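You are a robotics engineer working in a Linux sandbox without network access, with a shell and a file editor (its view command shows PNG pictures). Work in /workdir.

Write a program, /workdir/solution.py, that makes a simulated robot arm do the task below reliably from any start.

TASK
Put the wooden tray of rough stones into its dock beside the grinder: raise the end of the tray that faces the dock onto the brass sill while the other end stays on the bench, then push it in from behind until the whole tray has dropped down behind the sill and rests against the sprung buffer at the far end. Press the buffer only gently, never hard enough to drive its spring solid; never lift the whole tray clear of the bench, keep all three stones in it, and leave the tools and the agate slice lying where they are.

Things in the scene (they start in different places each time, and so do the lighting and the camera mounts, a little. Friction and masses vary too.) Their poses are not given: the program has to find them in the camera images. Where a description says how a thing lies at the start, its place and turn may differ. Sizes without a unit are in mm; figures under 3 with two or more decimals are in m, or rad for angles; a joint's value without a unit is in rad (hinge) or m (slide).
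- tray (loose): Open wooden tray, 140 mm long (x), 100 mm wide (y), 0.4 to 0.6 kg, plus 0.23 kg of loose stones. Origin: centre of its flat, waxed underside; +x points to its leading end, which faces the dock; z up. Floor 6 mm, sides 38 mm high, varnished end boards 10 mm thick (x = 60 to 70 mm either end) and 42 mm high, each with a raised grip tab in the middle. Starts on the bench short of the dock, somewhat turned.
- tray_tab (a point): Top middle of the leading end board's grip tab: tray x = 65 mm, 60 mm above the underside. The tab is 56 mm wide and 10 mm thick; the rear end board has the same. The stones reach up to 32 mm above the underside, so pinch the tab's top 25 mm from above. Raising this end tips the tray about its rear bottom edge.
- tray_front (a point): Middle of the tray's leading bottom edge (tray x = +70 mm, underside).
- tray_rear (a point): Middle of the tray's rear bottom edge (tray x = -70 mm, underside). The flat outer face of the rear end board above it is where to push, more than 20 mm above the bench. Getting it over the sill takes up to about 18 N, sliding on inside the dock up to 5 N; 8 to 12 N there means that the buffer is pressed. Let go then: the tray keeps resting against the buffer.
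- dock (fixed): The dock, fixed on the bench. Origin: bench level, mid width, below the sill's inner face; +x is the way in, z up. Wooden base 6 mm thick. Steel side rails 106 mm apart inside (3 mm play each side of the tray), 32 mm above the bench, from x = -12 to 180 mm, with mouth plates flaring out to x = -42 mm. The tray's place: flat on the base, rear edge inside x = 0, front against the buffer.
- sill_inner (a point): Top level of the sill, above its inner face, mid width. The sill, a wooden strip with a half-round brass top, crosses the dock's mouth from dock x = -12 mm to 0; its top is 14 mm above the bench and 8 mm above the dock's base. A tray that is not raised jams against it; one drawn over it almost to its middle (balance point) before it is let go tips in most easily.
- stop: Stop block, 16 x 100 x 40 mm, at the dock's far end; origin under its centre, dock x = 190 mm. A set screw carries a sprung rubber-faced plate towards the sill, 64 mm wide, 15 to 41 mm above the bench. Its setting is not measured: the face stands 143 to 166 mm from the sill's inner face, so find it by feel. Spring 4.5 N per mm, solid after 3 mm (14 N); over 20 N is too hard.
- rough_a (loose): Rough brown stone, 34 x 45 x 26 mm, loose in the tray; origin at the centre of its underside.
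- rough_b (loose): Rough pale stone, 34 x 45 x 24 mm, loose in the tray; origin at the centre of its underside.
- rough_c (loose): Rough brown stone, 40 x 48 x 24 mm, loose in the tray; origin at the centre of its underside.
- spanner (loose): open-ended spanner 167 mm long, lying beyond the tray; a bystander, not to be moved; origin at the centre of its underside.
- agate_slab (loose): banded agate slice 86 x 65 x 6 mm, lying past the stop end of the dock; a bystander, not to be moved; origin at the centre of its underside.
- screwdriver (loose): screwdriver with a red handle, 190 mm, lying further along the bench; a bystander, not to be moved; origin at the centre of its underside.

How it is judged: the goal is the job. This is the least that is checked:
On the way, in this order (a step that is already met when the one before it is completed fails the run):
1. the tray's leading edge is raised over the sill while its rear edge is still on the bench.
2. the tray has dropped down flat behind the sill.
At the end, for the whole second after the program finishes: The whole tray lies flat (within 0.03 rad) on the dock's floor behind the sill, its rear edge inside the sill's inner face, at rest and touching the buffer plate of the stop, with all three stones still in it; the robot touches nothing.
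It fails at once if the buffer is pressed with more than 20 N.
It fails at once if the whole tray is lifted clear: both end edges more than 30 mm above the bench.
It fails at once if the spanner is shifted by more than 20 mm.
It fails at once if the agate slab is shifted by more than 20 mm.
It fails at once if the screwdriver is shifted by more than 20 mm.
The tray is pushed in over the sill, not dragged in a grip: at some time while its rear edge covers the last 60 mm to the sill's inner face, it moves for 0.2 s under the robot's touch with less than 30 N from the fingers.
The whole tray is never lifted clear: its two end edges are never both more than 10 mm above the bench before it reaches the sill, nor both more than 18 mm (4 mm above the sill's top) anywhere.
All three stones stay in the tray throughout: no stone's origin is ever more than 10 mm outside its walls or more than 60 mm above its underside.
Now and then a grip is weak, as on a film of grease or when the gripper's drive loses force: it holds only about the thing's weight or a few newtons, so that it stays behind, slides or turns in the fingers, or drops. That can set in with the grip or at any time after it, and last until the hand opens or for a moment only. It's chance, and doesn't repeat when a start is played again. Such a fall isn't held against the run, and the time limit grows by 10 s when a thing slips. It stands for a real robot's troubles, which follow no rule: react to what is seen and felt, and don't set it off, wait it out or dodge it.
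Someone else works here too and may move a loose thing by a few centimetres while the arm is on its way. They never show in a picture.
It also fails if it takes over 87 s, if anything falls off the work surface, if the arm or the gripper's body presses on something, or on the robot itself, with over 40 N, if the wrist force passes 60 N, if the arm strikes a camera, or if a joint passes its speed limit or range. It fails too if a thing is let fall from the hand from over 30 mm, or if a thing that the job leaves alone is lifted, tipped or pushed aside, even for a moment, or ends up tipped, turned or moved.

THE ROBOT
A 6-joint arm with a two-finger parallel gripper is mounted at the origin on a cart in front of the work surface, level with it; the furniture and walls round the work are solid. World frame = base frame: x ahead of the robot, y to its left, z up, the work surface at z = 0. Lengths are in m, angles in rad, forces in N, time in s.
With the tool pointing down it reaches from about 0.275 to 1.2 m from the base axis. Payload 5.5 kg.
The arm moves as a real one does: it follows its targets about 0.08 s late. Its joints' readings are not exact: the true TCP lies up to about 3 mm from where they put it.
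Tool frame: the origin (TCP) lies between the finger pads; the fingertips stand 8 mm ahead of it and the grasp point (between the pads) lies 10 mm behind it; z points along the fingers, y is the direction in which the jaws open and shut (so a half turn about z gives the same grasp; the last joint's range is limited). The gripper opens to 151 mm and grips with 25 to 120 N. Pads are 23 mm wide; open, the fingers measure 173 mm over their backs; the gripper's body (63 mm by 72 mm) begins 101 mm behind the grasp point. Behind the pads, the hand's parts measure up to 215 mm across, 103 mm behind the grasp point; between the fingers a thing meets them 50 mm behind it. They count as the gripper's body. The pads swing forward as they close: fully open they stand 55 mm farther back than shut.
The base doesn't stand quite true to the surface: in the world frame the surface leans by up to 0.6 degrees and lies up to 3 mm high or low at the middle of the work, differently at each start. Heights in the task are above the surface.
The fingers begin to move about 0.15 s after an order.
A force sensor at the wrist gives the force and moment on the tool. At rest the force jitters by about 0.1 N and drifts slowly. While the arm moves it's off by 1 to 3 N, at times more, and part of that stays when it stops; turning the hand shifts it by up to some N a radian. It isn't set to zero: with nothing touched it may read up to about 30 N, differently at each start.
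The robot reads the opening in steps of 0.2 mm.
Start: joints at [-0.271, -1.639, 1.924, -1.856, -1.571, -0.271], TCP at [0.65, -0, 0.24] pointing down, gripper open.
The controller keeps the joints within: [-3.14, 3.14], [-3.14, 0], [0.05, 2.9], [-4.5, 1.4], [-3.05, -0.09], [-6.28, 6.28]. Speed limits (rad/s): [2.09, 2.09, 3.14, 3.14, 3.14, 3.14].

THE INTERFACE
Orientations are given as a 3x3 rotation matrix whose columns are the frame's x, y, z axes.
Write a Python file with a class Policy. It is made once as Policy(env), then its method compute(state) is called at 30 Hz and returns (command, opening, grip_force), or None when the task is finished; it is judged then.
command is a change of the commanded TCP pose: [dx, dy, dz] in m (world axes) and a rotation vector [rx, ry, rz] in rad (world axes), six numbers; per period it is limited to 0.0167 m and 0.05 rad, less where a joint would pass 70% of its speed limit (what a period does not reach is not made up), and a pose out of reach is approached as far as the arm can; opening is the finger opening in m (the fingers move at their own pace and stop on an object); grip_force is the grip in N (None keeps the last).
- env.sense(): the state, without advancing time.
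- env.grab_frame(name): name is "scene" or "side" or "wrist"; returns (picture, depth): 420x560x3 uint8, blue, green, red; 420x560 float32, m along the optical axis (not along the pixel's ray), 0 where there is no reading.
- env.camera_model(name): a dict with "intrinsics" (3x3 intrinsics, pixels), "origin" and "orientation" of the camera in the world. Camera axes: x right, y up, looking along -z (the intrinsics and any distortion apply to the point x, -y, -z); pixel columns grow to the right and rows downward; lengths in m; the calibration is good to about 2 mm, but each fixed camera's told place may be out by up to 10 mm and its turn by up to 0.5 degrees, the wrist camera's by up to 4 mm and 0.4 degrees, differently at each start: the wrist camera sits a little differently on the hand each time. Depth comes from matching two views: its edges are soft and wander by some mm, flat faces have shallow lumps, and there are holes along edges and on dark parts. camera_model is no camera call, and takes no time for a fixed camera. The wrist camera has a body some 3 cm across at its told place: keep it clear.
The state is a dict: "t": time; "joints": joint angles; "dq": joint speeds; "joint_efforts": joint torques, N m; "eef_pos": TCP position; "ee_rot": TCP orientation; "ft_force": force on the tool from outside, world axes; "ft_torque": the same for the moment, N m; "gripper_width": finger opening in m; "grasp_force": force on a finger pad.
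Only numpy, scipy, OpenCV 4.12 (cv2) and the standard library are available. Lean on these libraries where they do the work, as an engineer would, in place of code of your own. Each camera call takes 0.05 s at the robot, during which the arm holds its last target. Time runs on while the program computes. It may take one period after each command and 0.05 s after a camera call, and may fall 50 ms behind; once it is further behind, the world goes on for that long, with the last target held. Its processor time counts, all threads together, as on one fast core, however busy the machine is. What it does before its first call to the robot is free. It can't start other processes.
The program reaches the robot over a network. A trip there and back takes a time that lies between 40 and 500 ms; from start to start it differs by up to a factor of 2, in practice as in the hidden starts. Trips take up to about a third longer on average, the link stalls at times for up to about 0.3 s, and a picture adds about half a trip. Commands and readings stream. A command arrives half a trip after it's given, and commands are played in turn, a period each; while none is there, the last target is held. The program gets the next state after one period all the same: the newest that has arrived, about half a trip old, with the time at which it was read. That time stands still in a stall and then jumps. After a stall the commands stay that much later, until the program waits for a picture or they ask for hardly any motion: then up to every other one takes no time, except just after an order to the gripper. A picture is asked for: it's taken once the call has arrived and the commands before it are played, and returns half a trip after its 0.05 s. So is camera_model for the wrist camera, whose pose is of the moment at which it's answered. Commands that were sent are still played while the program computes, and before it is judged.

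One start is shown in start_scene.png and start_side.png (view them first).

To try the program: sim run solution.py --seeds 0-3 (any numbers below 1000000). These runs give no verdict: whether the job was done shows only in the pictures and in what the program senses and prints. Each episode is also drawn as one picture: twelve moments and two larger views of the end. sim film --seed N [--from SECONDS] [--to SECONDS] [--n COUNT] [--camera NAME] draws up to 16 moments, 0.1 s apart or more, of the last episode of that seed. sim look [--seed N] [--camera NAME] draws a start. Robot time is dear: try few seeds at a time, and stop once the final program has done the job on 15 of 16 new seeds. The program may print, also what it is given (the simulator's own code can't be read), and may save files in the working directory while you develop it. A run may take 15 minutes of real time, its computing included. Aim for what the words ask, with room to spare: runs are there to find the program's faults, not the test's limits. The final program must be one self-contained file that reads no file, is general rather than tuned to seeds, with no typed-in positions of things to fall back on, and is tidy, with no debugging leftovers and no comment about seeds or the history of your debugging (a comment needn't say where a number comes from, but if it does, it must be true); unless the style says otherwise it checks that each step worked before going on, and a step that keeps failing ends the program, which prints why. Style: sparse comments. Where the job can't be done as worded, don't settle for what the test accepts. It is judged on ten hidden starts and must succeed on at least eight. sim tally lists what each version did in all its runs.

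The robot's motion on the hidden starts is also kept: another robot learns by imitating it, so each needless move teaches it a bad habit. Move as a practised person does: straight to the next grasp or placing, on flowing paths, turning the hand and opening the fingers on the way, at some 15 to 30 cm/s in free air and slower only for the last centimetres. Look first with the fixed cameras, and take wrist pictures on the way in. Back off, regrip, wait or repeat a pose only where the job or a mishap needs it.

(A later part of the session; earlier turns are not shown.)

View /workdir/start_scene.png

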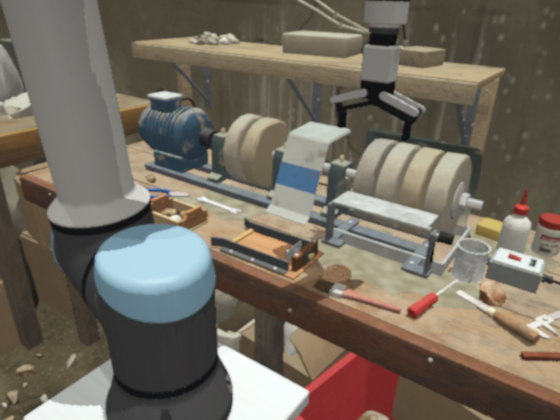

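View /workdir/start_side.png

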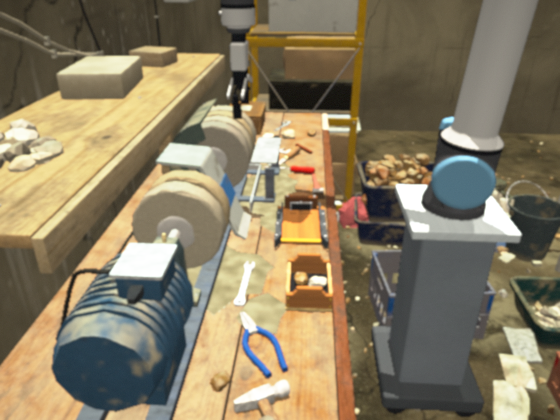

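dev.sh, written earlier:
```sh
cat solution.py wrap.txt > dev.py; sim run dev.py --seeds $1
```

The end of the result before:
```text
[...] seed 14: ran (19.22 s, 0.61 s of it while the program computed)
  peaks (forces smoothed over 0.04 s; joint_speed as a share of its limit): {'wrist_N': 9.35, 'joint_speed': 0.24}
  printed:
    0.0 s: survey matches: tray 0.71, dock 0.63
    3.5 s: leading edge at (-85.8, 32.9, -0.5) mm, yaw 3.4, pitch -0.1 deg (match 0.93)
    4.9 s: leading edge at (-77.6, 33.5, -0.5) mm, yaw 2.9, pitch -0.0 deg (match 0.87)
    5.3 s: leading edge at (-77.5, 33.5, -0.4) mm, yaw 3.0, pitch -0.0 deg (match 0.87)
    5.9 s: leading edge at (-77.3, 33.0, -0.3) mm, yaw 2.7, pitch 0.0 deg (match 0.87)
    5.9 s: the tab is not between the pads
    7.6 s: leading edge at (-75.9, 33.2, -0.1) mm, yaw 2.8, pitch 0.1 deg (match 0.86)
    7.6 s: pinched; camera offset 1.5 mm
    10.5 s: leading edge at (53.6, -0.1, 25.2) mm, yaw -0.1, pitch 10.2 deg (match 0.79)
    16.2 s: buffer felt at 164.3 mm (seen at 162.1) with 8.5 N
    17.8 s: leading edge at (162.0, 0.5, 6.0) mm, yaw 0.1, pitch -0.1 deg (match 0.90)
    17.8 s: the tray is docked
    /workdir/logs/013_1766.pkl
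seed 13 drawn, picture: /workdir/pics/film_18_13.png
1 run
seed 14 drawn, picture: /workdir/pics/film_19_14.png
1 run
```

```bash
cd /workdir; sed -n '1,35p;205,520p' solution.py; awk 'length>120' solution.py
```

```text
"""Dock the tray: pinch its leading tab, draw it onto the sill, then push it home from behind."""
from collections import namedtuple

import cv2
import numpy as np
from numpy.lib.stride_tricks import sliding_window_view
from scipy.interpolate import BSpline
from scipy.ndimage import gaussian_filter1d
from scipy.spatial import cKDTree
from scipy.spatial.transform import Rotation, Slerp

inv = np.linalg.inv
DT = 1 / 30
CELL = 0.004

LENGTH = 0.140
TAB_X = 0.065
SILL_X, SILL_TOP, DOCK_FLOOR = -0.006, 0.014, 0.006
BUFFER_NEAR, BUFFER_FAR = 0.143, 0.166
SPRING = 4500.0

GRIP = 25.0
OPEN = 0.036
PINCH_Z, HOVER_Z = 0.046, 0.097
MOUTH_X, DRAWN_X = -0.053, 0.054  # leading edge: clear of the mouth plates; just short of balance
PUSH_LEAN = np.radians(20)
FINGERTIP = np.array([0.0095, 0.0, -0.008])  # pushing corner of the shut fingers, from the TCP
PRESSED, PUSH_CEILING = 8.0, 13.0
MAX_MISHAPS = 5

View = namedtuple("View", "points eye")


class Failure(Exception):
    pass

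def depth_points(depth, intrinsics, max_step):
    """Camera-frame points, without the smear along depth edges."""
    smooth = cv2.morphologyEx(depth, cv2.MORPH_GRADIENT, np.ones((3, 3))) < max_step
    v, u = np.nonzero((depth > 0) & smooth)
    rays = np.column_stack([(u - intrinsics[0, 2]) / intrinsics[0, 0],
                            (intrinsics[1, 2] - v) / intrinsics[1, 1], -np.ones(len(u))])
    return rays * depth[v, u, None]


def bench_frame(points):
    """A frame near the world's whose z = 0 is the bench top."""
    points = points[np.abs(points[:, 2]) < 0.025][::7]
    if len(points) < 200:
        raise Failure("the bench is not in view")
    terms = np.column_stack([points[:, :2], np.ones(len(points))])
    plane = np.array([0, 0, np.median(points[:, 2])])
    for tolerance in (0.01, 0.005, 0.003, 0.002, 0.0015, 0.0015):
        on = np.abs(terms @ plane - points[:, 2]) < tolerance
        plane = np.linalg.lstsq(terms[on], points[on, 2], rcond=None)[0]
    return compose(Rotation.from_rotvec([plane[1], -plane[0], 0]).as_matrix(), [0, 0, plane[2]])


def seen_from(pose, view):
    points = apply(inv(pose), view.points)
    return View(points[(points[:, 2] > -0.01) & (points[:, 2] < 0.1)], apply(inv(pose), view.eye))


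def turned(pose, degrees, step):
    return [pose @ frame(yaw=a) for a in np.radians(np.arange(-degrees, degrees + 1, step))]


def buffer_face(view):
    """A low estimate of the plate's dock x; it only says where to start feeling for it."""
    x, y, z = view.points.T
    face = x[(np.abs(y) < 0.028) & (z > 0.02) & (z < 0.042) & (x > BUFFER_NEAR - 0.008) & (x < BUFFER_FAR + 0.006)]
    if len(face) < 60:
        return BUFFER_NEAR
    return np.clip(np.percentile(face, 15), BUFFER_NEAR, BUFFER_FAR)


class Policy:
    """self.dock and self.target (the commanded TCP) are world poses; self.tray is in the dock frame."""

    def __init__(self, env):
        self.env = env
        self.tray_shape, self.dock_shape = tray_shape(), dock_shape()
        self.state = env.sense()
        self.target = self.hand()
        self.opening = OPEN
        self.buffer_x = BUFFER_NEAR
        self.script = self.run()

    def compute(self, state):
        self.state = state
        try:
            goal = next(self.script)
        except StopIteration:
            return None
        except Failure as reason:
            print(f"stopped: {reason}")
            return None
        shift = goal[:3, 3] - self.target[:3, 3]
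        turn = Rotation.from_matrix(goal[:3, :3] @ self.target[:3, :3].T).as_rotvec()
        self.target = goal
        return np.r_[shift, turn], self.opening, GRIP

    def report(self, text):
        print(f"{self.state['t']:.1f} s: {text}")

    # Motion

    def hand(self):
        return compose(self.state["ee_rot"], self.state["eef_pos"])

    def holding(self):
        return 0.005 < self.state["gripper_width"] < 0.015 and self.state["grasp_force"] > 0.5

    def wait(self, seconds):
        for _ in range(round(seconds / DT)):
            yield self.target

    def follow(self, poses, speed, guard=None, accel=0.6):
        """Run smoothly through world poses. Returns what `guard` objects to, or None on arrival."""
        poses = np.array(poses)
        turns = Rotation.from_matrix(poses[:, :3, :3])
        steps = np.hypot(np.linalg.norm(np.diff(poses[:, :3, 3], axis=0), axis=1),
                         0.15 * (turns[1:] * turns[:-1].inv()).magnitude())
        s = np.r_[0, np.cumsum(steps + 1e-9)]
        cap = np.full(len(s), speed, float)
        cap[[0, -1]] = 0
        v = np.sqrt(np.min(cap ** 2 + 2 * accel * np.abs(s[:, None] - s), axis=1))
        t = np.r_[0, np.cumsum(2 * np.diff(s) / (v[1:] + v[:-1]))]
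        progress = np.interp(np.arange(-DT, t[-1] + 3 * DT, DT), t, s)
        progress = np.clip(gaussian_filter1d(progress, 1.2, mode="nearest"), 0, s[-1])
        progress[-1] = s[-1]
        positions = np.column_stack([np.interp(progress, s, poses[:, k, 3]) for k in range(3)])
        for rotation, position in zip(Slerp(s, turns)(progress).as_matrix(), positions):
            if guard and (trouble := guard()):
                return trouble
            yield compose(rotation, position)
        return None

    def move(self, via, goal, speed, guard=None, turn=(0.0, 0.9)):
        """Sweep past the world points `via` to the pose `goal`, turning during the `turn` share of the way."""
        points = curve([self.target[:3, 3], *via, goal[:3, 3]])
        share = ease((np.linspace(0, 1, len(points)) - turn[0]) / (turn[1] - turn[0]))
        rotations = Slerp([0, 1], Rotation.from_matrix([self.target[:3, :3], goal[:3, :3]]))(share)
        return (yield from self.follow(list(map(compose, rotations.as_matrix(), points)), speed, guard))

    def force_guard(self, limit):
        zero = self.state["ft_force"].copy()
        return lambda: np.linalg.norm(self.state["ft_force"] - zero) > limit and "the hand met resistance"

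    def at_tab(self, height):
        return self.dock @ self.tray @ frame((TAB_X, 0, height)) @ self.upright

    def fingertip_at(self, x, y, z):
        return self.dock @ frame((x, y, z), pitch=PUSH_LEAN) @ frame(-FINGERTIP) @ self.upright

    def fingertip(self, hand):
        return apply(inv(self.dock) @ hand @ inv(self.upright), FINGERTIP)

    # Looking

    def survey(self):
        clouds = []
        for name in ("scene", "side"):
            camera = self.env.camera_model(name)
            points = depth_points(self.env.grab_frame(name)[1], camera["intrinsics"], np.inf)
            points = apply(compose(camera["orientation"], camera["origin"]), points)
            points = points[(points[:, 0] > 0.275) & (np.hypot(points[:, 0], points[:, 1]) < 0.9)]
            points = apply(inv(bench_frame(points)), points)
            clouds.append(points[(points[:, 2] > -0.01) & (points[:, 2] < 0.12)])
        points = np.vstack(clouds)
        low, high = points[:, :2].min(0), points[:, :2].max(0)
        middle = frame((*(low + high) / 2, 0))
        tray_score, tray = self.tray_shape.search(points, turned(middle, 90, 7), (high - low) / 2)
        # The tray's ends look alike: the leading one has the dock ahead of it.
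        ends = [tray, tray @ frame(yaw=np.pi)]
        docks = [self.dock_shape.search(points, turned(end @ frame((0.18, 0, 0)), 36, 4), 0.18) for end in ends]
        lead = int(docks[1][0] > docks[0][0])
        dock_score, self.dock = docks[lead]
        self.tray = inv(self.dock) @ ends[lead]
        side = np.sign(self.dock[:3, 0] @ self.target[:3, 1])
        self.upright = compose([[0, side, 0], [side, 0, 0], [0, 0, -1]], (0, 0, 0))
        self.report(f"survey matches: tray {tray_score:.2f}, dock {dock_score:.2f}")
        return min(tray_score, dock_score) > 0.45

    def wrist_view(self):
        depth = self.env.grab_frame("wrist")[1]
        self.state = self.env.sense()
        points = apply(self.mount, depth_points(depth, self.intrinsics, 0.02))
        x, y, z = np.abs(points[:, 0]), np.abs(points[:, 1]), points[:, 2]
        fingers = (x < 0.019) & (y < self.state["gripper_width"] / 2 + 0.018) & (z < 0.012)
        links = (x < 0.04) & (z < -0.03)
        points = points[~fingers & ~links & (np.hypot(x, y) < 0.32)]
        return View(apply(self.hand(), points), apply(self.hand(), self.mount[:3, 3]))

    def find_dock(self, view):
        bench = bench_frame(view.points)
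        view = seen_from(bench, view)
        guess = frame((*self.dock[:2, 3], 0), yaw_of(self.dock))
        score, pose = self.dock_shape.search(view.points, turned(guess, 15, 3), 0.06)
        if score < 0.5:
            return False
        dock = bench @ self.dock_shape.refine(view, pose, [0, 1, 5], 0.011)
        tray = inv(dock) @ self.dock @ self.tray
        self.dock, self.tray = dock, frame((*tray[:2, 3], 0), yaw_of(tray))
        return True

    def find_tray(self, view):
        view = seen_from(self.dock, view)
        place, yaw = self.tray[:2, 3], yaw_of(self.tray)
        # Height and pitch: as last known, on the bench, on the sill (twice), tipped in, on the dock's floor.
        stances = [(self.tray[2, 3], pitch_of(self.tray)), (0, 0), (0.008, 0.11), (0.012, 0.17),
                   (0.012, -0.08), (DOCK_FLOOR, 0)]
        guesses = [g for z, pitch in stances for g in turned(frame((*place, z), yaw, pitch), 28, 4)]
        score, pose = self.tray_shape.search(view.points, guesses, 0.072)
        if score < 0.55:
            return False
        self.tray = self.tray_shape.refine(view, pose, list(range(6)), 0.033)
        x, y, z = front_of(self.tray) * 1000
        self.report(f"leading edge at ({x:.1f}, {y:.1f}, {z:.1f}) mm, yaw {np.degrees(yaw_of(self.tray)):.1f}, "
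                    f"pitch {np.degrees(pitch_of(self.tray)):.1f} deg (match {score:.2f})")
        return True

    def look(self, for_dock=False):
        """Find the tray with the hand empty, rising for a wider view if need be."""
        for _ in range(3):
            view = self.wrist_view()
            if (not for_dock or self.find_dock(view)) and self.find_tray(view):
                return view
            yield from self.move([], frame((0, 0, 0.04)) @ self.target, 0.15)
        raise Failure("the wrist camera does not find the tray and the dock")

    def ready_to_push(self):
        front = front_of(self.tray)
        return front[0] > DRAWN_X - 0.02 and abs(front[1]) < 0.008

    def docked(self):
        rear = rear_of(self.tray)
        flat = abs(pitch_of(self.tray)) < 0.025 and rear[2] < DOCK_FLOOR + 0.005
        return flat and rear[0] > -0.002 and front_of(self.tray)[0] > self.buffer_x - 0.004

    # The job

    def run(self):
        camera = self.env.camera_model("wrist")
        self.intrinsics = camera["intrinsics"]
        self.mount = inv(self.target) @ compose(camera["orientation"], camera["origin"])
        if not any(self.survey() for _ in range(3)):
            raise Failure("the fixed cameras do not find the tray and the dock")

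        hover, start = self.at_tab(HOVER_Z), self.target[:3, 3]
        away_from_grinder = [hover[0, 3], (start[1] + hover[1, 3]) / 2, start[2]]
        yield from self.move([away_from_grinder], hover, 0.28)
        yield from self.look(for_dock=True)

        mishaps = 0
        while mishaps < MAX_MISHAPS:
            if self.ready_to_push():
                trouble = (yield from self.get_behind()) or (yield from self.push())
                yield from self.withdraw()
                yield from self.look()
                if not trouble and self.docked():
                    self.report("the tray is docked")
                    return
                trouble = trouble or "the tray is not flat against the buffer"
            else:
                trouble = (yield from self.pinch()) or (yield from self.draw())
                yield from self.let_go(trouble)
                if not self.ready_to_push():
                    trouble = trouble or "the tray is not far enough on the sill"
            if trouble:
                mishaps += 1
                self.report(trouble)
        raise Failure(f"too many mishaps, the last one: {trouble}")

    def pinch(self):
        self.opening = OPEN
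        goal = self.at_tab(PINCH_Z)
        offset = apply(inv(goal), self.target[:3, 3])
        via = [apply(goal, [0, 0, -0.044]), apply(goal, [0, 0, -0.016])]
        if offset[2] > -0.04:
            astride = np.hypot(*offset[:2]) < 0.008
            via = [] if astride else [apply(goal, [*offset[:2], -0.048]), *via]
        resistance = self.force_guard(12)

        def guard():
            if np.linalg.norm(self.target[:3, 3] - goal[:3, 3]) < 0.002:
                self.opening = 0.0
                return None
            return resistance()

        if trouble := (yield from self.move(via, goal, 0.15, guard, turn=(0.0, 0.55))):
            return trouble
        yield from self.wait(0.27)
        if not self.find_tray(self.wrist_view()):
            return "the tray is out of sight"
        tab = apply(inv(self.target) @ self.dock @ self.tray, [TAB_X, 0, PINCH_Z])
        if not self.holding() or abs(tab[0]) > 0.016 or abs(tab[1]) > 0.009:
            return "the tab is not between the pads"
        # The tab is now centred in the jaws, so any offset seen is the camera's mounting error.
        correction = frame((0, -tab[1], 0))
        self.mount = correction @ self.mount
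        self.dock = self.target @ correction @ inv(self.target) @ self.dock
        self.report(f"pinched; camera offset {tab[1] * 1000:.1f} mm")
        return None

    def draw(self):
        (x0, y0, _), yaw0, pitch0 = front_of(self.tray), yaw_of(self.tray), pitch_of(self.tray)
        held = inv(self.dock @ tipped(x0, y0, yaw0, pitch0)) @ self.target
        pitch = resting_pitch(DRAWN_X) + 0.006
        lined_up = MOUTH_X if x0 < MOUTH_X or abs(y0) > 0.01 else x0
        path = curve([(x0, y0, yaw0, pitch0),
                      (min(x0 + 0.2 * (lined_up - x0), lined_up), 0.8 * y0, 0.8 * yaw0, pitch),
                      (lined_up, 0, 0, pitch),
                      (lined_up + 0.02, 0, 0, pitch),
                      (DRAWN_X, 0, 0, pitch)])
        resistance = self.force_guard(15)

        def guard():
            return resistance() if self.holding() else "the tab slipped"

        trouble = yield from self.follow([self.dock @ tipped(*p) @ held for p in path], 0.09, guard, 0.4)
        self.tray = inv(self.dock) @ self.target @ inv(held)
        return trouble

    def let_go(self, trouble):
        if trouble and self.find_tray(self.wrist_view()) and self.holding():
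            yield from self.set_down()
        self.opening = OPEN
        yield from self.wait(0.23)
        view = yield from self.look()
        self.buffer_x = buffer_face(seen_from(self.dock, view))

    def set_down(self):
        (x, y, _), yaw, pitch = front_of(self.tray), yaw_of(self.tray), pitch_of(self.tray)
        rest = resting_pitch(x)
        if pitch > rest + 0.02:
            held = inv(self.dock @ self.tray) @ self.target
            lowered = self.dock @ tipped(x, y, yaw, rest + 0.005) @ held
            yield from self.move([], lowered, 0.05, turn=(0.0, 1.0))

    def get_behind(self):
        rear, tray = rear_of(self.tray), self.dock @ self.tray
        goal = self.fingertip_at(rear[0] - 0.018, rear[1], max(rear[2] + 0.02, 0.027))
        behind = self.fingertip(self.target)[0] < rear[0] - 0.012
        via = [] if behind else [apply(self.target, [0, 0, -0.055]), apply(tray, [-0.09, 0, 0.11])]
        resistance = self.force_guard(15)

        def guard():
            if behind or apply(inv(tray), self.target[:3, 3])[2] > 0.075:
                self.opening = 0.0
            return resistance()
```

```bash
cd /workdir; sim run solution.py --seeds 100-107
```

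```text
seed 100: ran (17.08 s, 0.33 s of it while the program computed)
  peaks (forces smoothed over 0.04 s; joint_speed as a share of its limit): {'wrist_N': 9.17, 'joint_speed': 0.22}
  printed:
    0.0 s: survey matches: tray 0.78, dock 0.64
    3.7 s: leading edge at (-107.2, -32.7, -0.5) mm, yaw 16.5, pitch -0.0 deg (match 0.90)
    5.2 s: leading edge at (-106.9, -32.9, -0.1) mm, yaw 16.5, pitch 0.1 deg (match 0.86)
    5.2 s: pinched; camera offset 0.1 mm
    8.4 s: leading edge at (54.5, -0.5, 25.0) mm, yaw -0.2, pitch 10.5 deg (match 0.80)
    14.1 s: buffer felt at 158.0 mm (seen at 156.2) with 8.4 N
    15.7 s: leading edge at (156.5, -0.5, 5.6) mm, yaw 0.2, pitch -0.0 deg (match 0.92)
    15.7 s: the tray is docked
seed 101: ran (16.1 s, 0.38 s of it while the program computed)
  peaks (forces smoothed over 0.04 s; joint_speed as a share of its limit): {'wrist_N': 9.73, 'joint_speed': 0.24}
  printed:
    0.0 s: survey matches: tray 0.66, dock 0.64
    3.5 s: leading edge at (-79.8, 20.0, -0.3) mm, yaw -4.5, pitch -0.0 deg (match 0.91)
    5.0 s: leading edge at (-79.1, 20.0, 0.2) mm, yaw -4.2, pitch 0.1 deg (match 0.85)
    5.0 s: pinched; camera offset 0.6 mm
    7.8 s: leading edge at (53.8, -0.5, 25.4) mm, yaw -0.0, pitch 10.3 deg (match 0.79)
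    13.1 s: buffer felt at 145.1 mm (seen at 144.4) with 8.4 N
    14.7 s: leading edge at (144.0, 0.8, 6.0) mm, yaw 0.2, pitch -0.1 deg (match 0.90)
    14.7 s: the tray is docked
seed 102: ran (17.23 s, 0.28 s of it while the program computed)
  peaks (forces smoothed over 0.04 s; joint_speed as a share of its limit): {'wrist_N': 9.18, 'joint_speed': 0.23}
  printed:
    0.0 s: survey matches: tray 0.70, dock 0.59
    3.7 s: leading edge at (-93.5, -30.8, -0.6) mm, yaw 3.7, pitch -0.0 deg (match 0.92)
    5.2 s: leading edge at (-92.9, -30.6, -0.2) mm, yaw 3.7, pitch 0.0 deg (match 0.86)
    5.2 s: pinched; camera offset 0.5 mm
    8.2 s: leading edge at (54.3, -0.5, 24.1) mm, yaw 0.0, pitch 10.1 deg (match 0.79)
    14.1 s: buffer felt at 156.7 mm (seen at 155.1) with 8.3 N
    15.8 s: leading edge at (155.9, -0.2, 5.6) mm, yaw 0.1, pitch -0.0 deg (match 0.87)
    15.8 s: the tray is docked
seed 103: ran (16.65 s, 0.28 s of it while the program computed)
  peaks (forces smoothed over 0.04 s; joint_speed as a share of its limit): {'wrist_N': 9.32, 'joint_speed': 0.26}
  printed:
    0.0 s: survey matches: tray 0.73, dock 0.60
    3.4 s: leading edge at (-103.6, 27.5, -0.5) mm, yaw -7.4, pitch -0.1 deg (match 0.90)
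    4.9 s: leading edge at (-101.5, 27.2, 0.2) mm, yaw -7.5, pitch 0.1 deg (match 0.85)
    4.9 s: pinched; camera offset 2.0 mm
    8.0 s: leading edge at (53.8, -0.4, 25.4) mm, yaw -0.1, pitch 10.4 deg (match 0.78)
    13.6 s: buffer felt at 161.1 mm (seen at 160.3) with 8.3 N
    15.2 s: leading edge at (160.5, -0.2, 6.3) mm, yaw 0.1, pitch -0.1 deg (match 0.87)
    15.2 s: the tray is docked
seed 104: ran (15.95 s, 0.3 s of it while the program computed)
  peaks (forces smoothed over 0.04 s; joint_speed as a share of its limit): {'wrist_N': 9.21, 'joint_speed': 0.23}
  printed:
    0.0 s: survey matches: tray 0.67, dock 0.64
    3.4 s: leading edge at (-114.6, -61.3, -0.3) mm, yaw 0.9, pitch -0.0 deg (match 0.92)
    4.7 s: leading edge at (-115.1, -61.1, -0.1) mm, yaw 1.1, pitch -0.0 deg (match 0.85)
    4.7 s: pinched; camera offset -0.6 mm
    8.0 s: leading edge at (54.2, -0.8, 24.8) mm, yaw -0.1, pitch 10.5 deg (match 0.80)
    13.1 s: buffer felt at 150.0 mm (seen at 148.9) with 8.5 N
    14.6 s: leading edge at (149.1, 0.5, 5.4) mm, yaw 0.1, pitch -0.0 deg (match 0.91)
    14.6 s: the tray is docked
seed 105: ran (16.57 s, 0.22 s of it while the program computed)
  peaks (forces smoothed over 0.04 s; joint_speed as a share of its limit): {'wrist_N': 9.44, 'joint_speed': 0.26}
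  printed:
    0.0 s: survey matches: tray 0.77, dock 0.62
    3.5 s: leading edge at (-84.0, -5.4, -0.4) mm, yaw -9.4, pitch -0.0 deg (match 0.92)
    5.0 s: leading edge at (-80.1, -6.1, 0.1) mm, yaw -9.0, pitch 0.1 deg (match 0.86)
    5.0 s: pinched; camera offset 3.8 mm
    7.7 s: leading edge at (53.4, -0.4, 25.2) mm, yaw -0.1, pitch 10.4 deg (match 0.79)
    13.6 s: buffer felt at 152.9 mm (seen at 151.2) with 8.4 N
    15.2 s: leading edge at (151.0, 0.8, 5.8) mm, yaw 0.3, pitch -0.1 deg (match 0.89)
    15.2 s: the tray is docked
seed 106: ran (15.95 s, 0.26 s of it while the program computed)
  peaks (forces smoothed over 0.04 s; joint_speed as a share of its limit): {'wrist_N': 10.55, 'joint_speed': 0.27}
  printed:
    0.0 s: survey matches: tray 0.71, dock 0.68
    3.3 s: leading edge at (-74.3, 49.8, -0.3) mm, yaw 4.5, pitch -0.0 deg (match 0.91)
    4.9 s: leading edge at (-73.7, 49.7, 0.2) mm, yaw 4.5, pitch -0.0 deg (match 0.85)
    4.9 s: pinched; camera offset 0.6 mm
    7.8 s: leading edge at (53.1, 0.1, 25.6) mm, yaw 0.0, pitch 10.1 deg (match 0.77)
    13.0 s: buffer felt at 146.8 mm (seen at 145.6) with 8.8 N
    14.6 s: leading edge at (145.5, 0.1, 6.6) mm, yaw 0.4, pitch -0.1 deg (match 0.87)
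    14.6 s: the tray is docked
seed 107: ran (17.4 s, 0.32 s of it while the program computed)
  peaks (forces smoothed over 0.04 s; joint_speed as a share of its limit): {'wrist_N': 9.56, 'joint_speed': 0.27}
  printed:
    0.0 s: survey matches: tray 0.73, dock 0.70
    3.7 s: leading edge at (-109.1, 55.2, -0.6) mm, yaw 12.7, pitch -0.1 deg (match 0.91)
    5.2 s: leading edge at (-107.7, 55.6, -0.2) mm, yaw 12.9, pitch 0.0 deg (match 0.86)
    5.2 s: pinched; camera offset 1.4 mm
    8.6 s: leading edge at (53.1, -0.2, 25.5) mm, yaw 0.1, pitch 10.2 deg (match 0.77)
    14.4 s: buffer felt at 161.7 mm (seen at 159.8) with 8.5 N
    16.0 s: leading edge at (159.9, 0.2, 6.8) mm, yaw 0.5, pitch -0.0 deg (match 0.85)
    16.0 s: the tray is docked
seed 100 drawn, picture: /workdir/pics/film_27_100.png
seed 101 drawn, picture: /workdir/pics/film_27_101.png
seed 102 drawn, picture: /workdir/pics/film_27_102.png
seed 103 drawn, picture: /workdir/pics/film_27_103.png
seed 104 drawn, picture: /workdir/pics/film_27_104.png
seed 105 drawn, picture: /workdir/pics/film_27_105.png
seed 106 drawn, picture: /workdir/pics/film_27_106.png
seed 107 drawn, picture: /workdir/pics/film_27_107.png
8 run
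```

```bash
cd /workdir; sim run solution.py --seeds 108-115
```

View /workdir/pics/film_27_101.png

```text
seed 108: ran (16.57 s, 0.29 s of it while the program computed)
  peaks (forces smoothed over 0.04 s; joint_speed as a share of its limit): {'wrist_N': 9.63, 'joint_speed': 0.27}
  printed:
    0.0 s: survey matches: tray 0.59, dock 0.71
    3.3 s: leading edge at (-85.5, 48.2, -0.5) mm, yaw -7.4, pitch -0.0 deg (match 0.91)
    4.8 s: leading edge at (-85.3, 48.0, 0.0) mm, yaw -7.6, pitch 0.1 deg (match 0.84)
    4.8 s: pinched; camera offset 0.2 mm
    7.8 s: leading edge at (52.6, 0.9, 24.5) mm, yaw 0.3, pitch 10.0 deg (match 0.81)
    13.5 s: buffer felt at 164.1 mm (seen at 162.7) with 8.8 N
    15.1 s: leading edge at (162.9, 0.0, 6.1) mm, yaw 0.3, pitch -0.1 deg (match 0.88)
    15.1 s: the tray is docked
seed 109: ran (16.79 s, 0.25 s of it while the program computed)
  peaks (forces smoothed over 0.04 s; joint_speed as a share of its limit): {'wrist_N': 9.36, 'joint_speed': 0.22}
  printed:
    0.0 s: survey matches: tray 0.75, dock 0.62
    3.7 s: leading edge at (-70.2, -28.3, -0.3) mm, yaw 2.0, pitch -0.0 deg (match 0.92)
    5.2 s: leading edge at (-66.3, -28.5, 0.2) mm, yaw 1.8, pitch 0.0 deg (match 0.85)
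    5.2 s: pinched; camera offset 3.9 mm
    8.1 s: leading edge at (54.2, -0.6, 25.2) mm, yaw -0.1, pitch 10.5 deg (match 0.81)
    13.7 s: buffer felt at 150.1 mm (seen at 150.1) with 8.5 N
    15.3 s: leading edge at (150.1, -2.4, 5.9) mm, yaw -0.1, pitch -0.1 deg (match 0.88)
    15.3 s: the tray is docked
seed 110: ran (17.07 s, 0.36 s of it while the program computed)
  peaks (forces smoothed over 0.04 s; joint_speed as a share of its limit): {'wrist_N': 10.1, 'joint_speed': 0.23}
  printed:
    0.0 s: survey matches: tray 0.70, dock 0.62
    3.8 s: leading edge at (-72.8, -48.6, -0.4) mm, yaw -9.8, pitch 0.0 deg (match 0.92)
    5.3 s: leading edge at (-72.6, -49.0, 0.0) mm, yaw -9.8, pitch 0.0 deg (match 0.85)
    5.3 s: pinched; camera offset 0.3 mm
    8.3 s: leading edge at (54.1, -0.4, 24.9) mm, yaw 0.0, pitch 10.3 deg (match 0.79)
    13.9 s: buffer felt at 146.4 mm (seen at 145.4) with 8.5 N
    15.6 s: leading edge at (144.6, 0.6, 5.3) mm, yaw 0.2, pitch -0.2 deg (match 0.91)
    15.6 s: the tray is docked
seed 111: ran (16.42 s, 0.3 s of it while the program computed)
  peaks (forces smoothed over 0.04 s; joint_speed as a share of its limit): {'wrist_N': 9.79, 'joint_speed': 0.24}
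  printed:
    0.0 s: survey matches: tray 0.79, dock 0.62
    3.4 s: leading edge at (-81.4, 24.6, -0.2) mm, yaw 12.6, pitch 0.1 deg (match 0.92)
    4.9 s: leading edge at (-80.7, 24.7, 0.1) mm, yaw 12.8, pitch 0.0 deg (match 0.84)
    4.9 s: pinched; camera offset 0.7 mm
    7.8 s: leading edge at (53.5, -0.3, 25.9) mm, yaw -0.0, pitch 10.5 deg (match 0.78)
    13.4 s: buffer felt at 160.6 mm (seen at 160.3) with 8.7 N
    15.0 s: leading edge at (160.3, 1.1, 6.7) mm, yaw 0.3, pitch 0.0 deg (match 0.88)
    15.0 s: the tray is docked
seed 112: ran (16.13 s, 0.38 s of it while the program computed)
  peaks (forces smoothed over 0.04 s; joint_speed as a share of its limit): {'wrist_N': 10.09, 'joint_speed': 0.26}
  printed:
    0.0 s: survey matches: tray 0.72, dock 0.62
    3.4 s: leading edge at (-94.0, 19.6, -0.4) mm, yaw -8.9, pitch -0.0 deg (match 0.92)
    4.8 s: leading edge at (-91.4, 19.3, -0.0) mm, yaw -8.7, pitch 0.0 deg (match 0.86)
    4.8 s: pinched; camera offset 2.5 mm
    7.8 s: leading edge at (53.6, -0.4, 25.5) mm, yaw -0.1, pitch 10.4 deg (match 0.77)
    13.1 s: buffer felt at 148.1 mm (seen at 147.0) with 8.5 N
    14.7 s: leading edge at (146.7, 0.5, 5.9) mm, yaw 0.3, pitch -0.1 deg (match 0.89)
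    14.7 s: the tray is docked
seed 113: ran (16.47 s, 0.38 s of it while the program computed)
  peaks (forces smoothed over 0.04 s; joint_speed as a share of its limit): {'wrist_N': 9.42, 'joint_speed': 0.24}
  printed:
    0.0 s: survey matches: tray 0.63, dock 0.55
    3.5 s: leading edge at (-122.6, -58.8, -0.3) mm, yaw -10.8, pitch -0.0 deg (match 0.90)
    5.0 s: leading edge at (-121.6, -59.3, 0.3) mm, yaw -10.8, pitch 0.0 deg (match 0.84)
    5.0 s: pinched; camera offset 1.0 mm
    8.3 s: leading edge at (54.5, -0.4, 24.9) mm, yaw -0.1, pitch 10.6 deg (match 0.81)
    13.5 s: buffer felt at 153.9 mm (seen at 153.7) with 8.4 N
    15.0 s: leading edge at (153.7, -2.1, 5.6) mm, yaw -0.2, pitch -0.0 deg (match 0.85)
    15.0 s: the tray is docked
seed 114: ran (17.51 s, 0.39 s of it while the program computed)
  peaks (forces smoothed over 0.04 s; joint_speed as a share of its limit): {'wrist_N': 8.99, 'joint_speed': 0.23}
  printed:
    0.0 s: survey matches: tray 0.67, dock 0.61
    3.8 s: leading edge at (-89.3, -51.3, -0.4) mm, yaw -3.6, pitch -0.0 deg (match 0.91)
    5.4 s: leading edge at (-88.6, -51.6, -0.1) mm, yaw -3.4, pitch 0.1 deg (match 0.85)
    5.4 s: pinched; camera offset 0.7 mm
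    8.6 s: leading edge at (54.2, -0.5, 24.7) mm, yaw -0.1, pitch 10.3 deg (match 0.80)
    14.4 s: buffer felt at 156.0 mm (seen at 154.9) with 8.3 N
    16.0 s: leading edge at (155.0, 0.6, 5.4) mm, yaw -0.3, pitch -0.1 deg (match 0.91)
    16.0 s: the tray is docked
seed 115: ran (15.87 s, 0.33 s of it while the program computed)
  peaks (forces smoothed over 0.04 s; joint_speed as a share of its limit): {'wrist_N': 9.44, 'joint_speed': 0.23}
  printed:
    0.0 s: survey matches: tray 0.66, dock 0.63
    3.4 s: leading edge at (-76.5, -41.9, -0.2) mm, yaw -5.6, pitch -0.0 deg (match 0.91)
    4.8 s: leading edge at (-76.7, -42.4, 0.1) mm, yaw -5.6, pitch -0.1 deg (match 0.85)
    4.8 s: pinched; camera offset -0.1 mm
    7.7 s: leading edge at (54.0, -0.4, 25.0) mm, yaw -0.0, pitch 10.2 deg (match 0.79)
    13.0 s: buffer felt at 165.8 mm (seen at 165.6) with 8.6 N
    14.5 s: leading edge at (166.2, 1.5, 5.9) mm, yaw -0.5, pitch -0.1 deg (match 0.86)
    14.5 s: the tray is docked
seed 108 drawn, picture: /workdir/pics/film_35_108.png
seed 109 drawn, picture: /workdir/pics/film_35_109.png
seed 110 drawn, picture: /workdir/pics/film_35_110.png
seed 111 drawn, picture: /workdir/pics/film_35_111.png
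seed 112 drawn, picture: /workdir/pics/film_35_112.png
seed 113 drawn, picture: /workdir/pics/film_35_113.png
seed 114 drawn, picture: /workdir/pics/film_35_114.png
seed 115 drawn, picture: /workdir/pics/film_35_115.png
8 run
```

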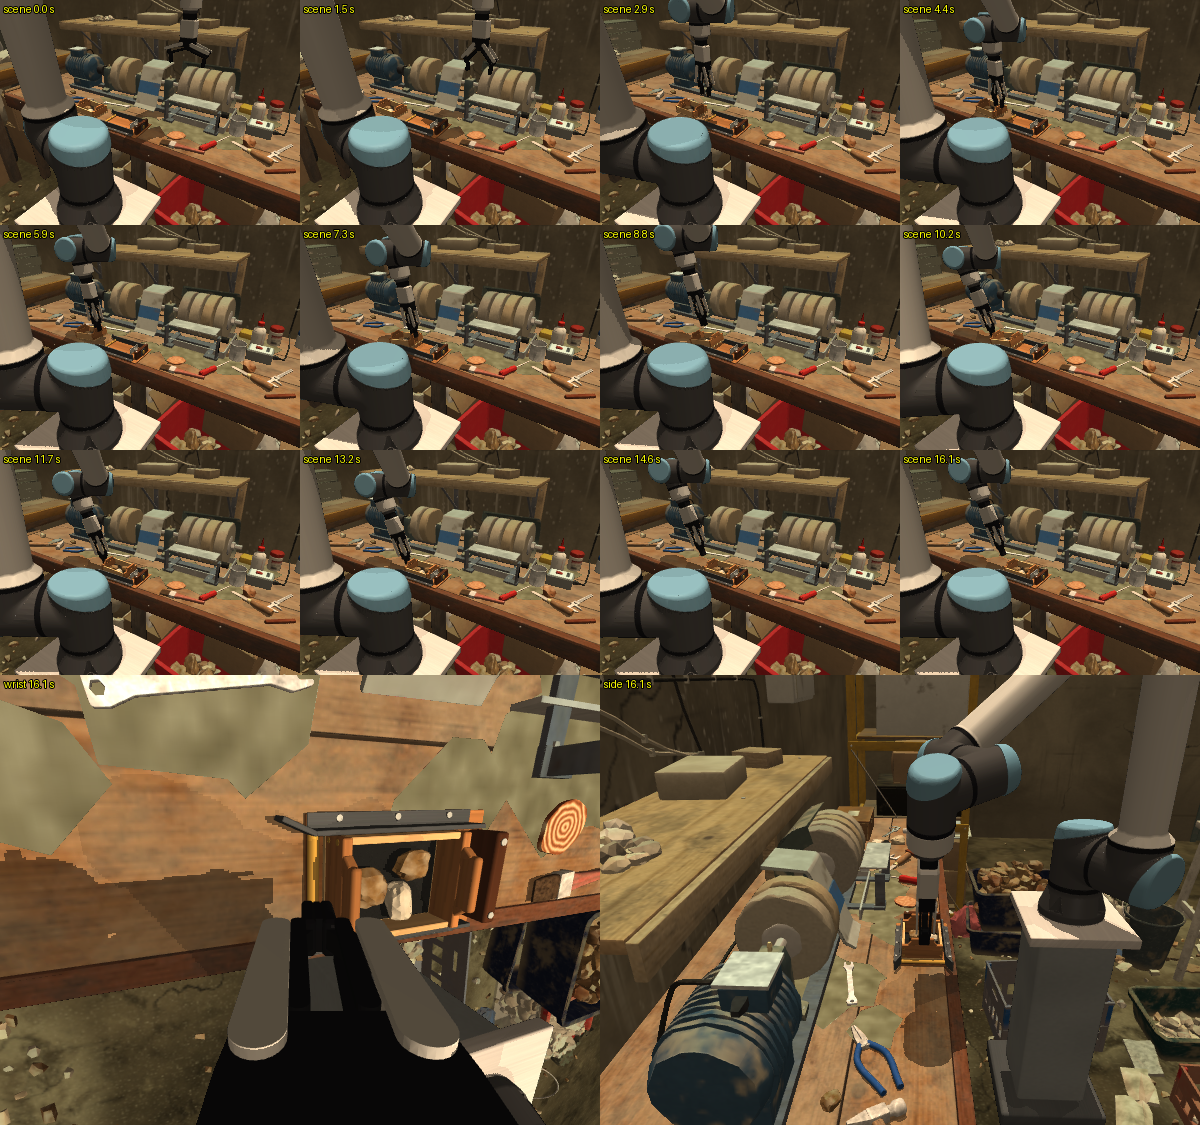

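```bash
cd /workdir; python3 - <<'E'
import cv2,glob,numpy as np
a=[];b=[]
for s in range(100,116):
    im=cv2.imread(glob.glob(f'pics/film_*_{s}.png')[0])
    a.append(im[760:980,230:600])
    d=cv2.absdiff(im[0:225,0:300],im[450:675,900:1200])
    b.append(cv2.resize(cv2.addWeighted(im[0:225,0:300],.35,d,2.5,0)[85:195,50:235],(370,220)))
g=lambda l:np.vstack([np.hstack(l[i:i+4]) for i in range(0,16,4)])
cv2.imwrite('m.png',g(a));cv2.imwrite('m2.png',g(b))
E
sim tally
```

View /workdir/m.png

View /workdir/m2.png

```text
version 1, rec.py: 4 runs, on seeds 0-3; peak wrist force 0 N, highest fall 0 mm, largest shift of a thing to be left alone 0 mm
version 2, ex.py: 1 runs, on seeds 1; peak wrist force 1 N, highest fall 0 mm, largest shift of a thing to be left alone 0 mm
version 3, dev.py: 1 runs, on seeds 1; peak wrist force 9 N, highest fall 1 mm, largest shift of a thing to be left alone 0 mm
version 4, dev.py: 6 runs, on seeds 2-7; peak wrist force 9 N, highest fall 1 mm, largest shift of a thing to be left alone 0 mm
version 5, dev_8.py: 1 runs, on seeds 8; peak wrist force 9 N, highest fall 1 mm, largest shift of a thing to be left alone 0 mm
version 6, dev_9.py: 1 runs, on seeds 9; peak wrist force 10 N, highest fall 1 mm, largest shift of a thing to be left alone 0 mm
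version 7, dev_12.py: 1 runs, on seeds 12; peak wrist force 10 N, highest fall 5 mm, largest shift of a thing to be left alone 0 mm
version 8, dev_10.py: 1 runs, on seeds 10; peak wrist force 14 N, highest fall 1 mm, largest shift of a thing to be left alone 0 mm
version 9, dev_11.py: 1 runs, on seeds 11; peak wrist force 9 N, highest fall 4 mm, largest shift of a thing to be left alone 0 mm
version 10, devA.py: 1 runs, on seeds 13; peak wrist force 9 N, highest fall 1 mm, largest shift of a thing to be left alone 0 mm
version 11, devB.py: 1 runs, on seeds 14; peak wrist force 9 N, highest fall 1 mm, largest shift of a thing to be left alone 0 mm
version 12, solution.py as it stands: 16 runs, on seeds 100-115; peak wrist force 11 N, highest fall 1 mm, largest shift of a thing to be left alone 0 mm
```

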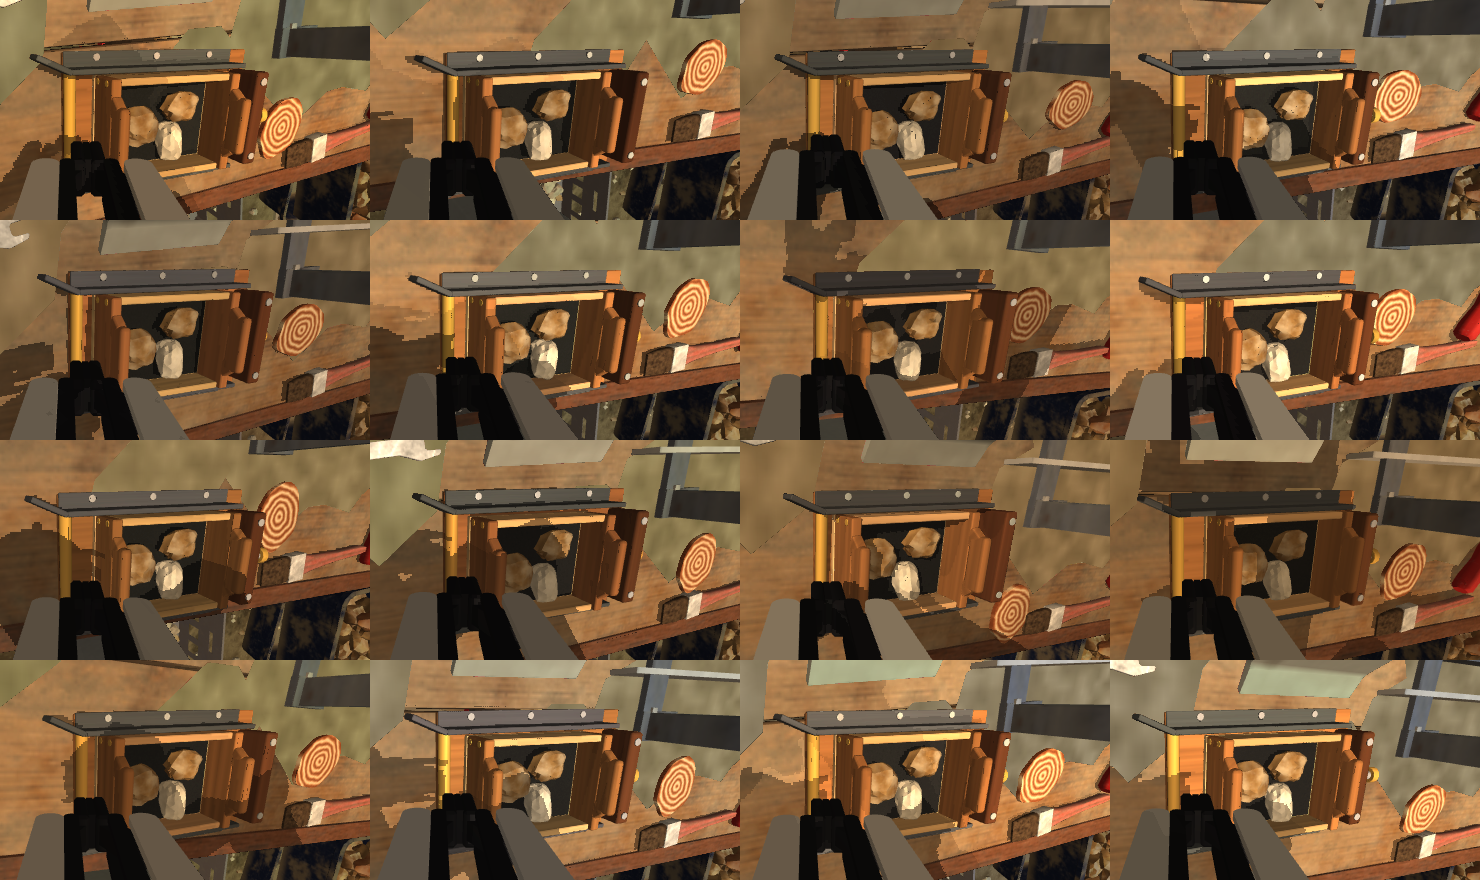

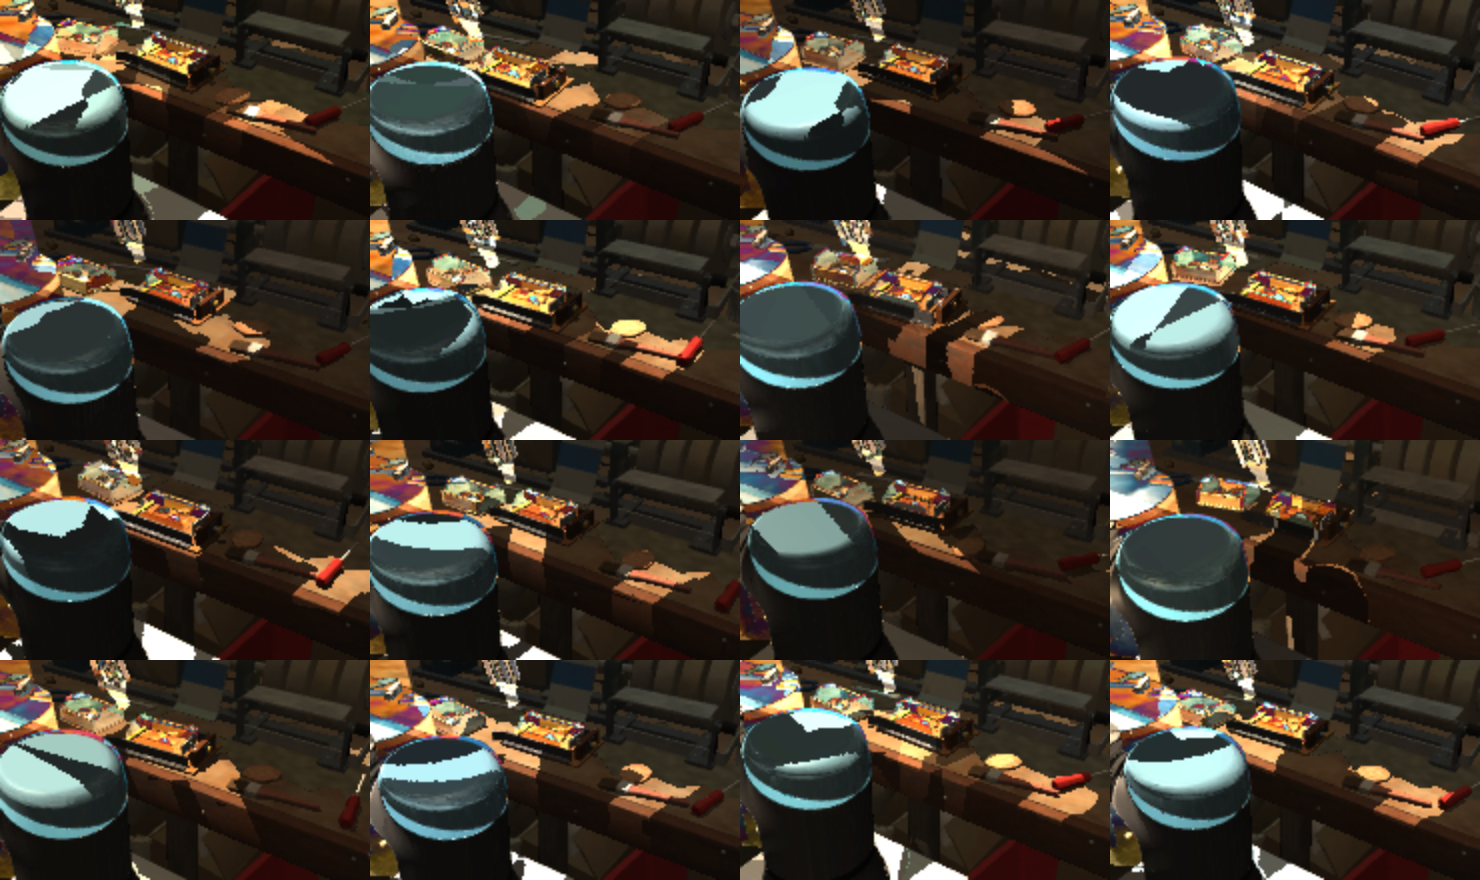

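```bash
cd /workdir; rm -rf d logs __pycache__ dev*.py dev.sh inj* wrap.txt t[1-7].py per.py viz.py show.py shots.py rec.py ex.py m.png m2.png; ls
```

```text
pics
solution.py
start_scene.png
start_side.png
```

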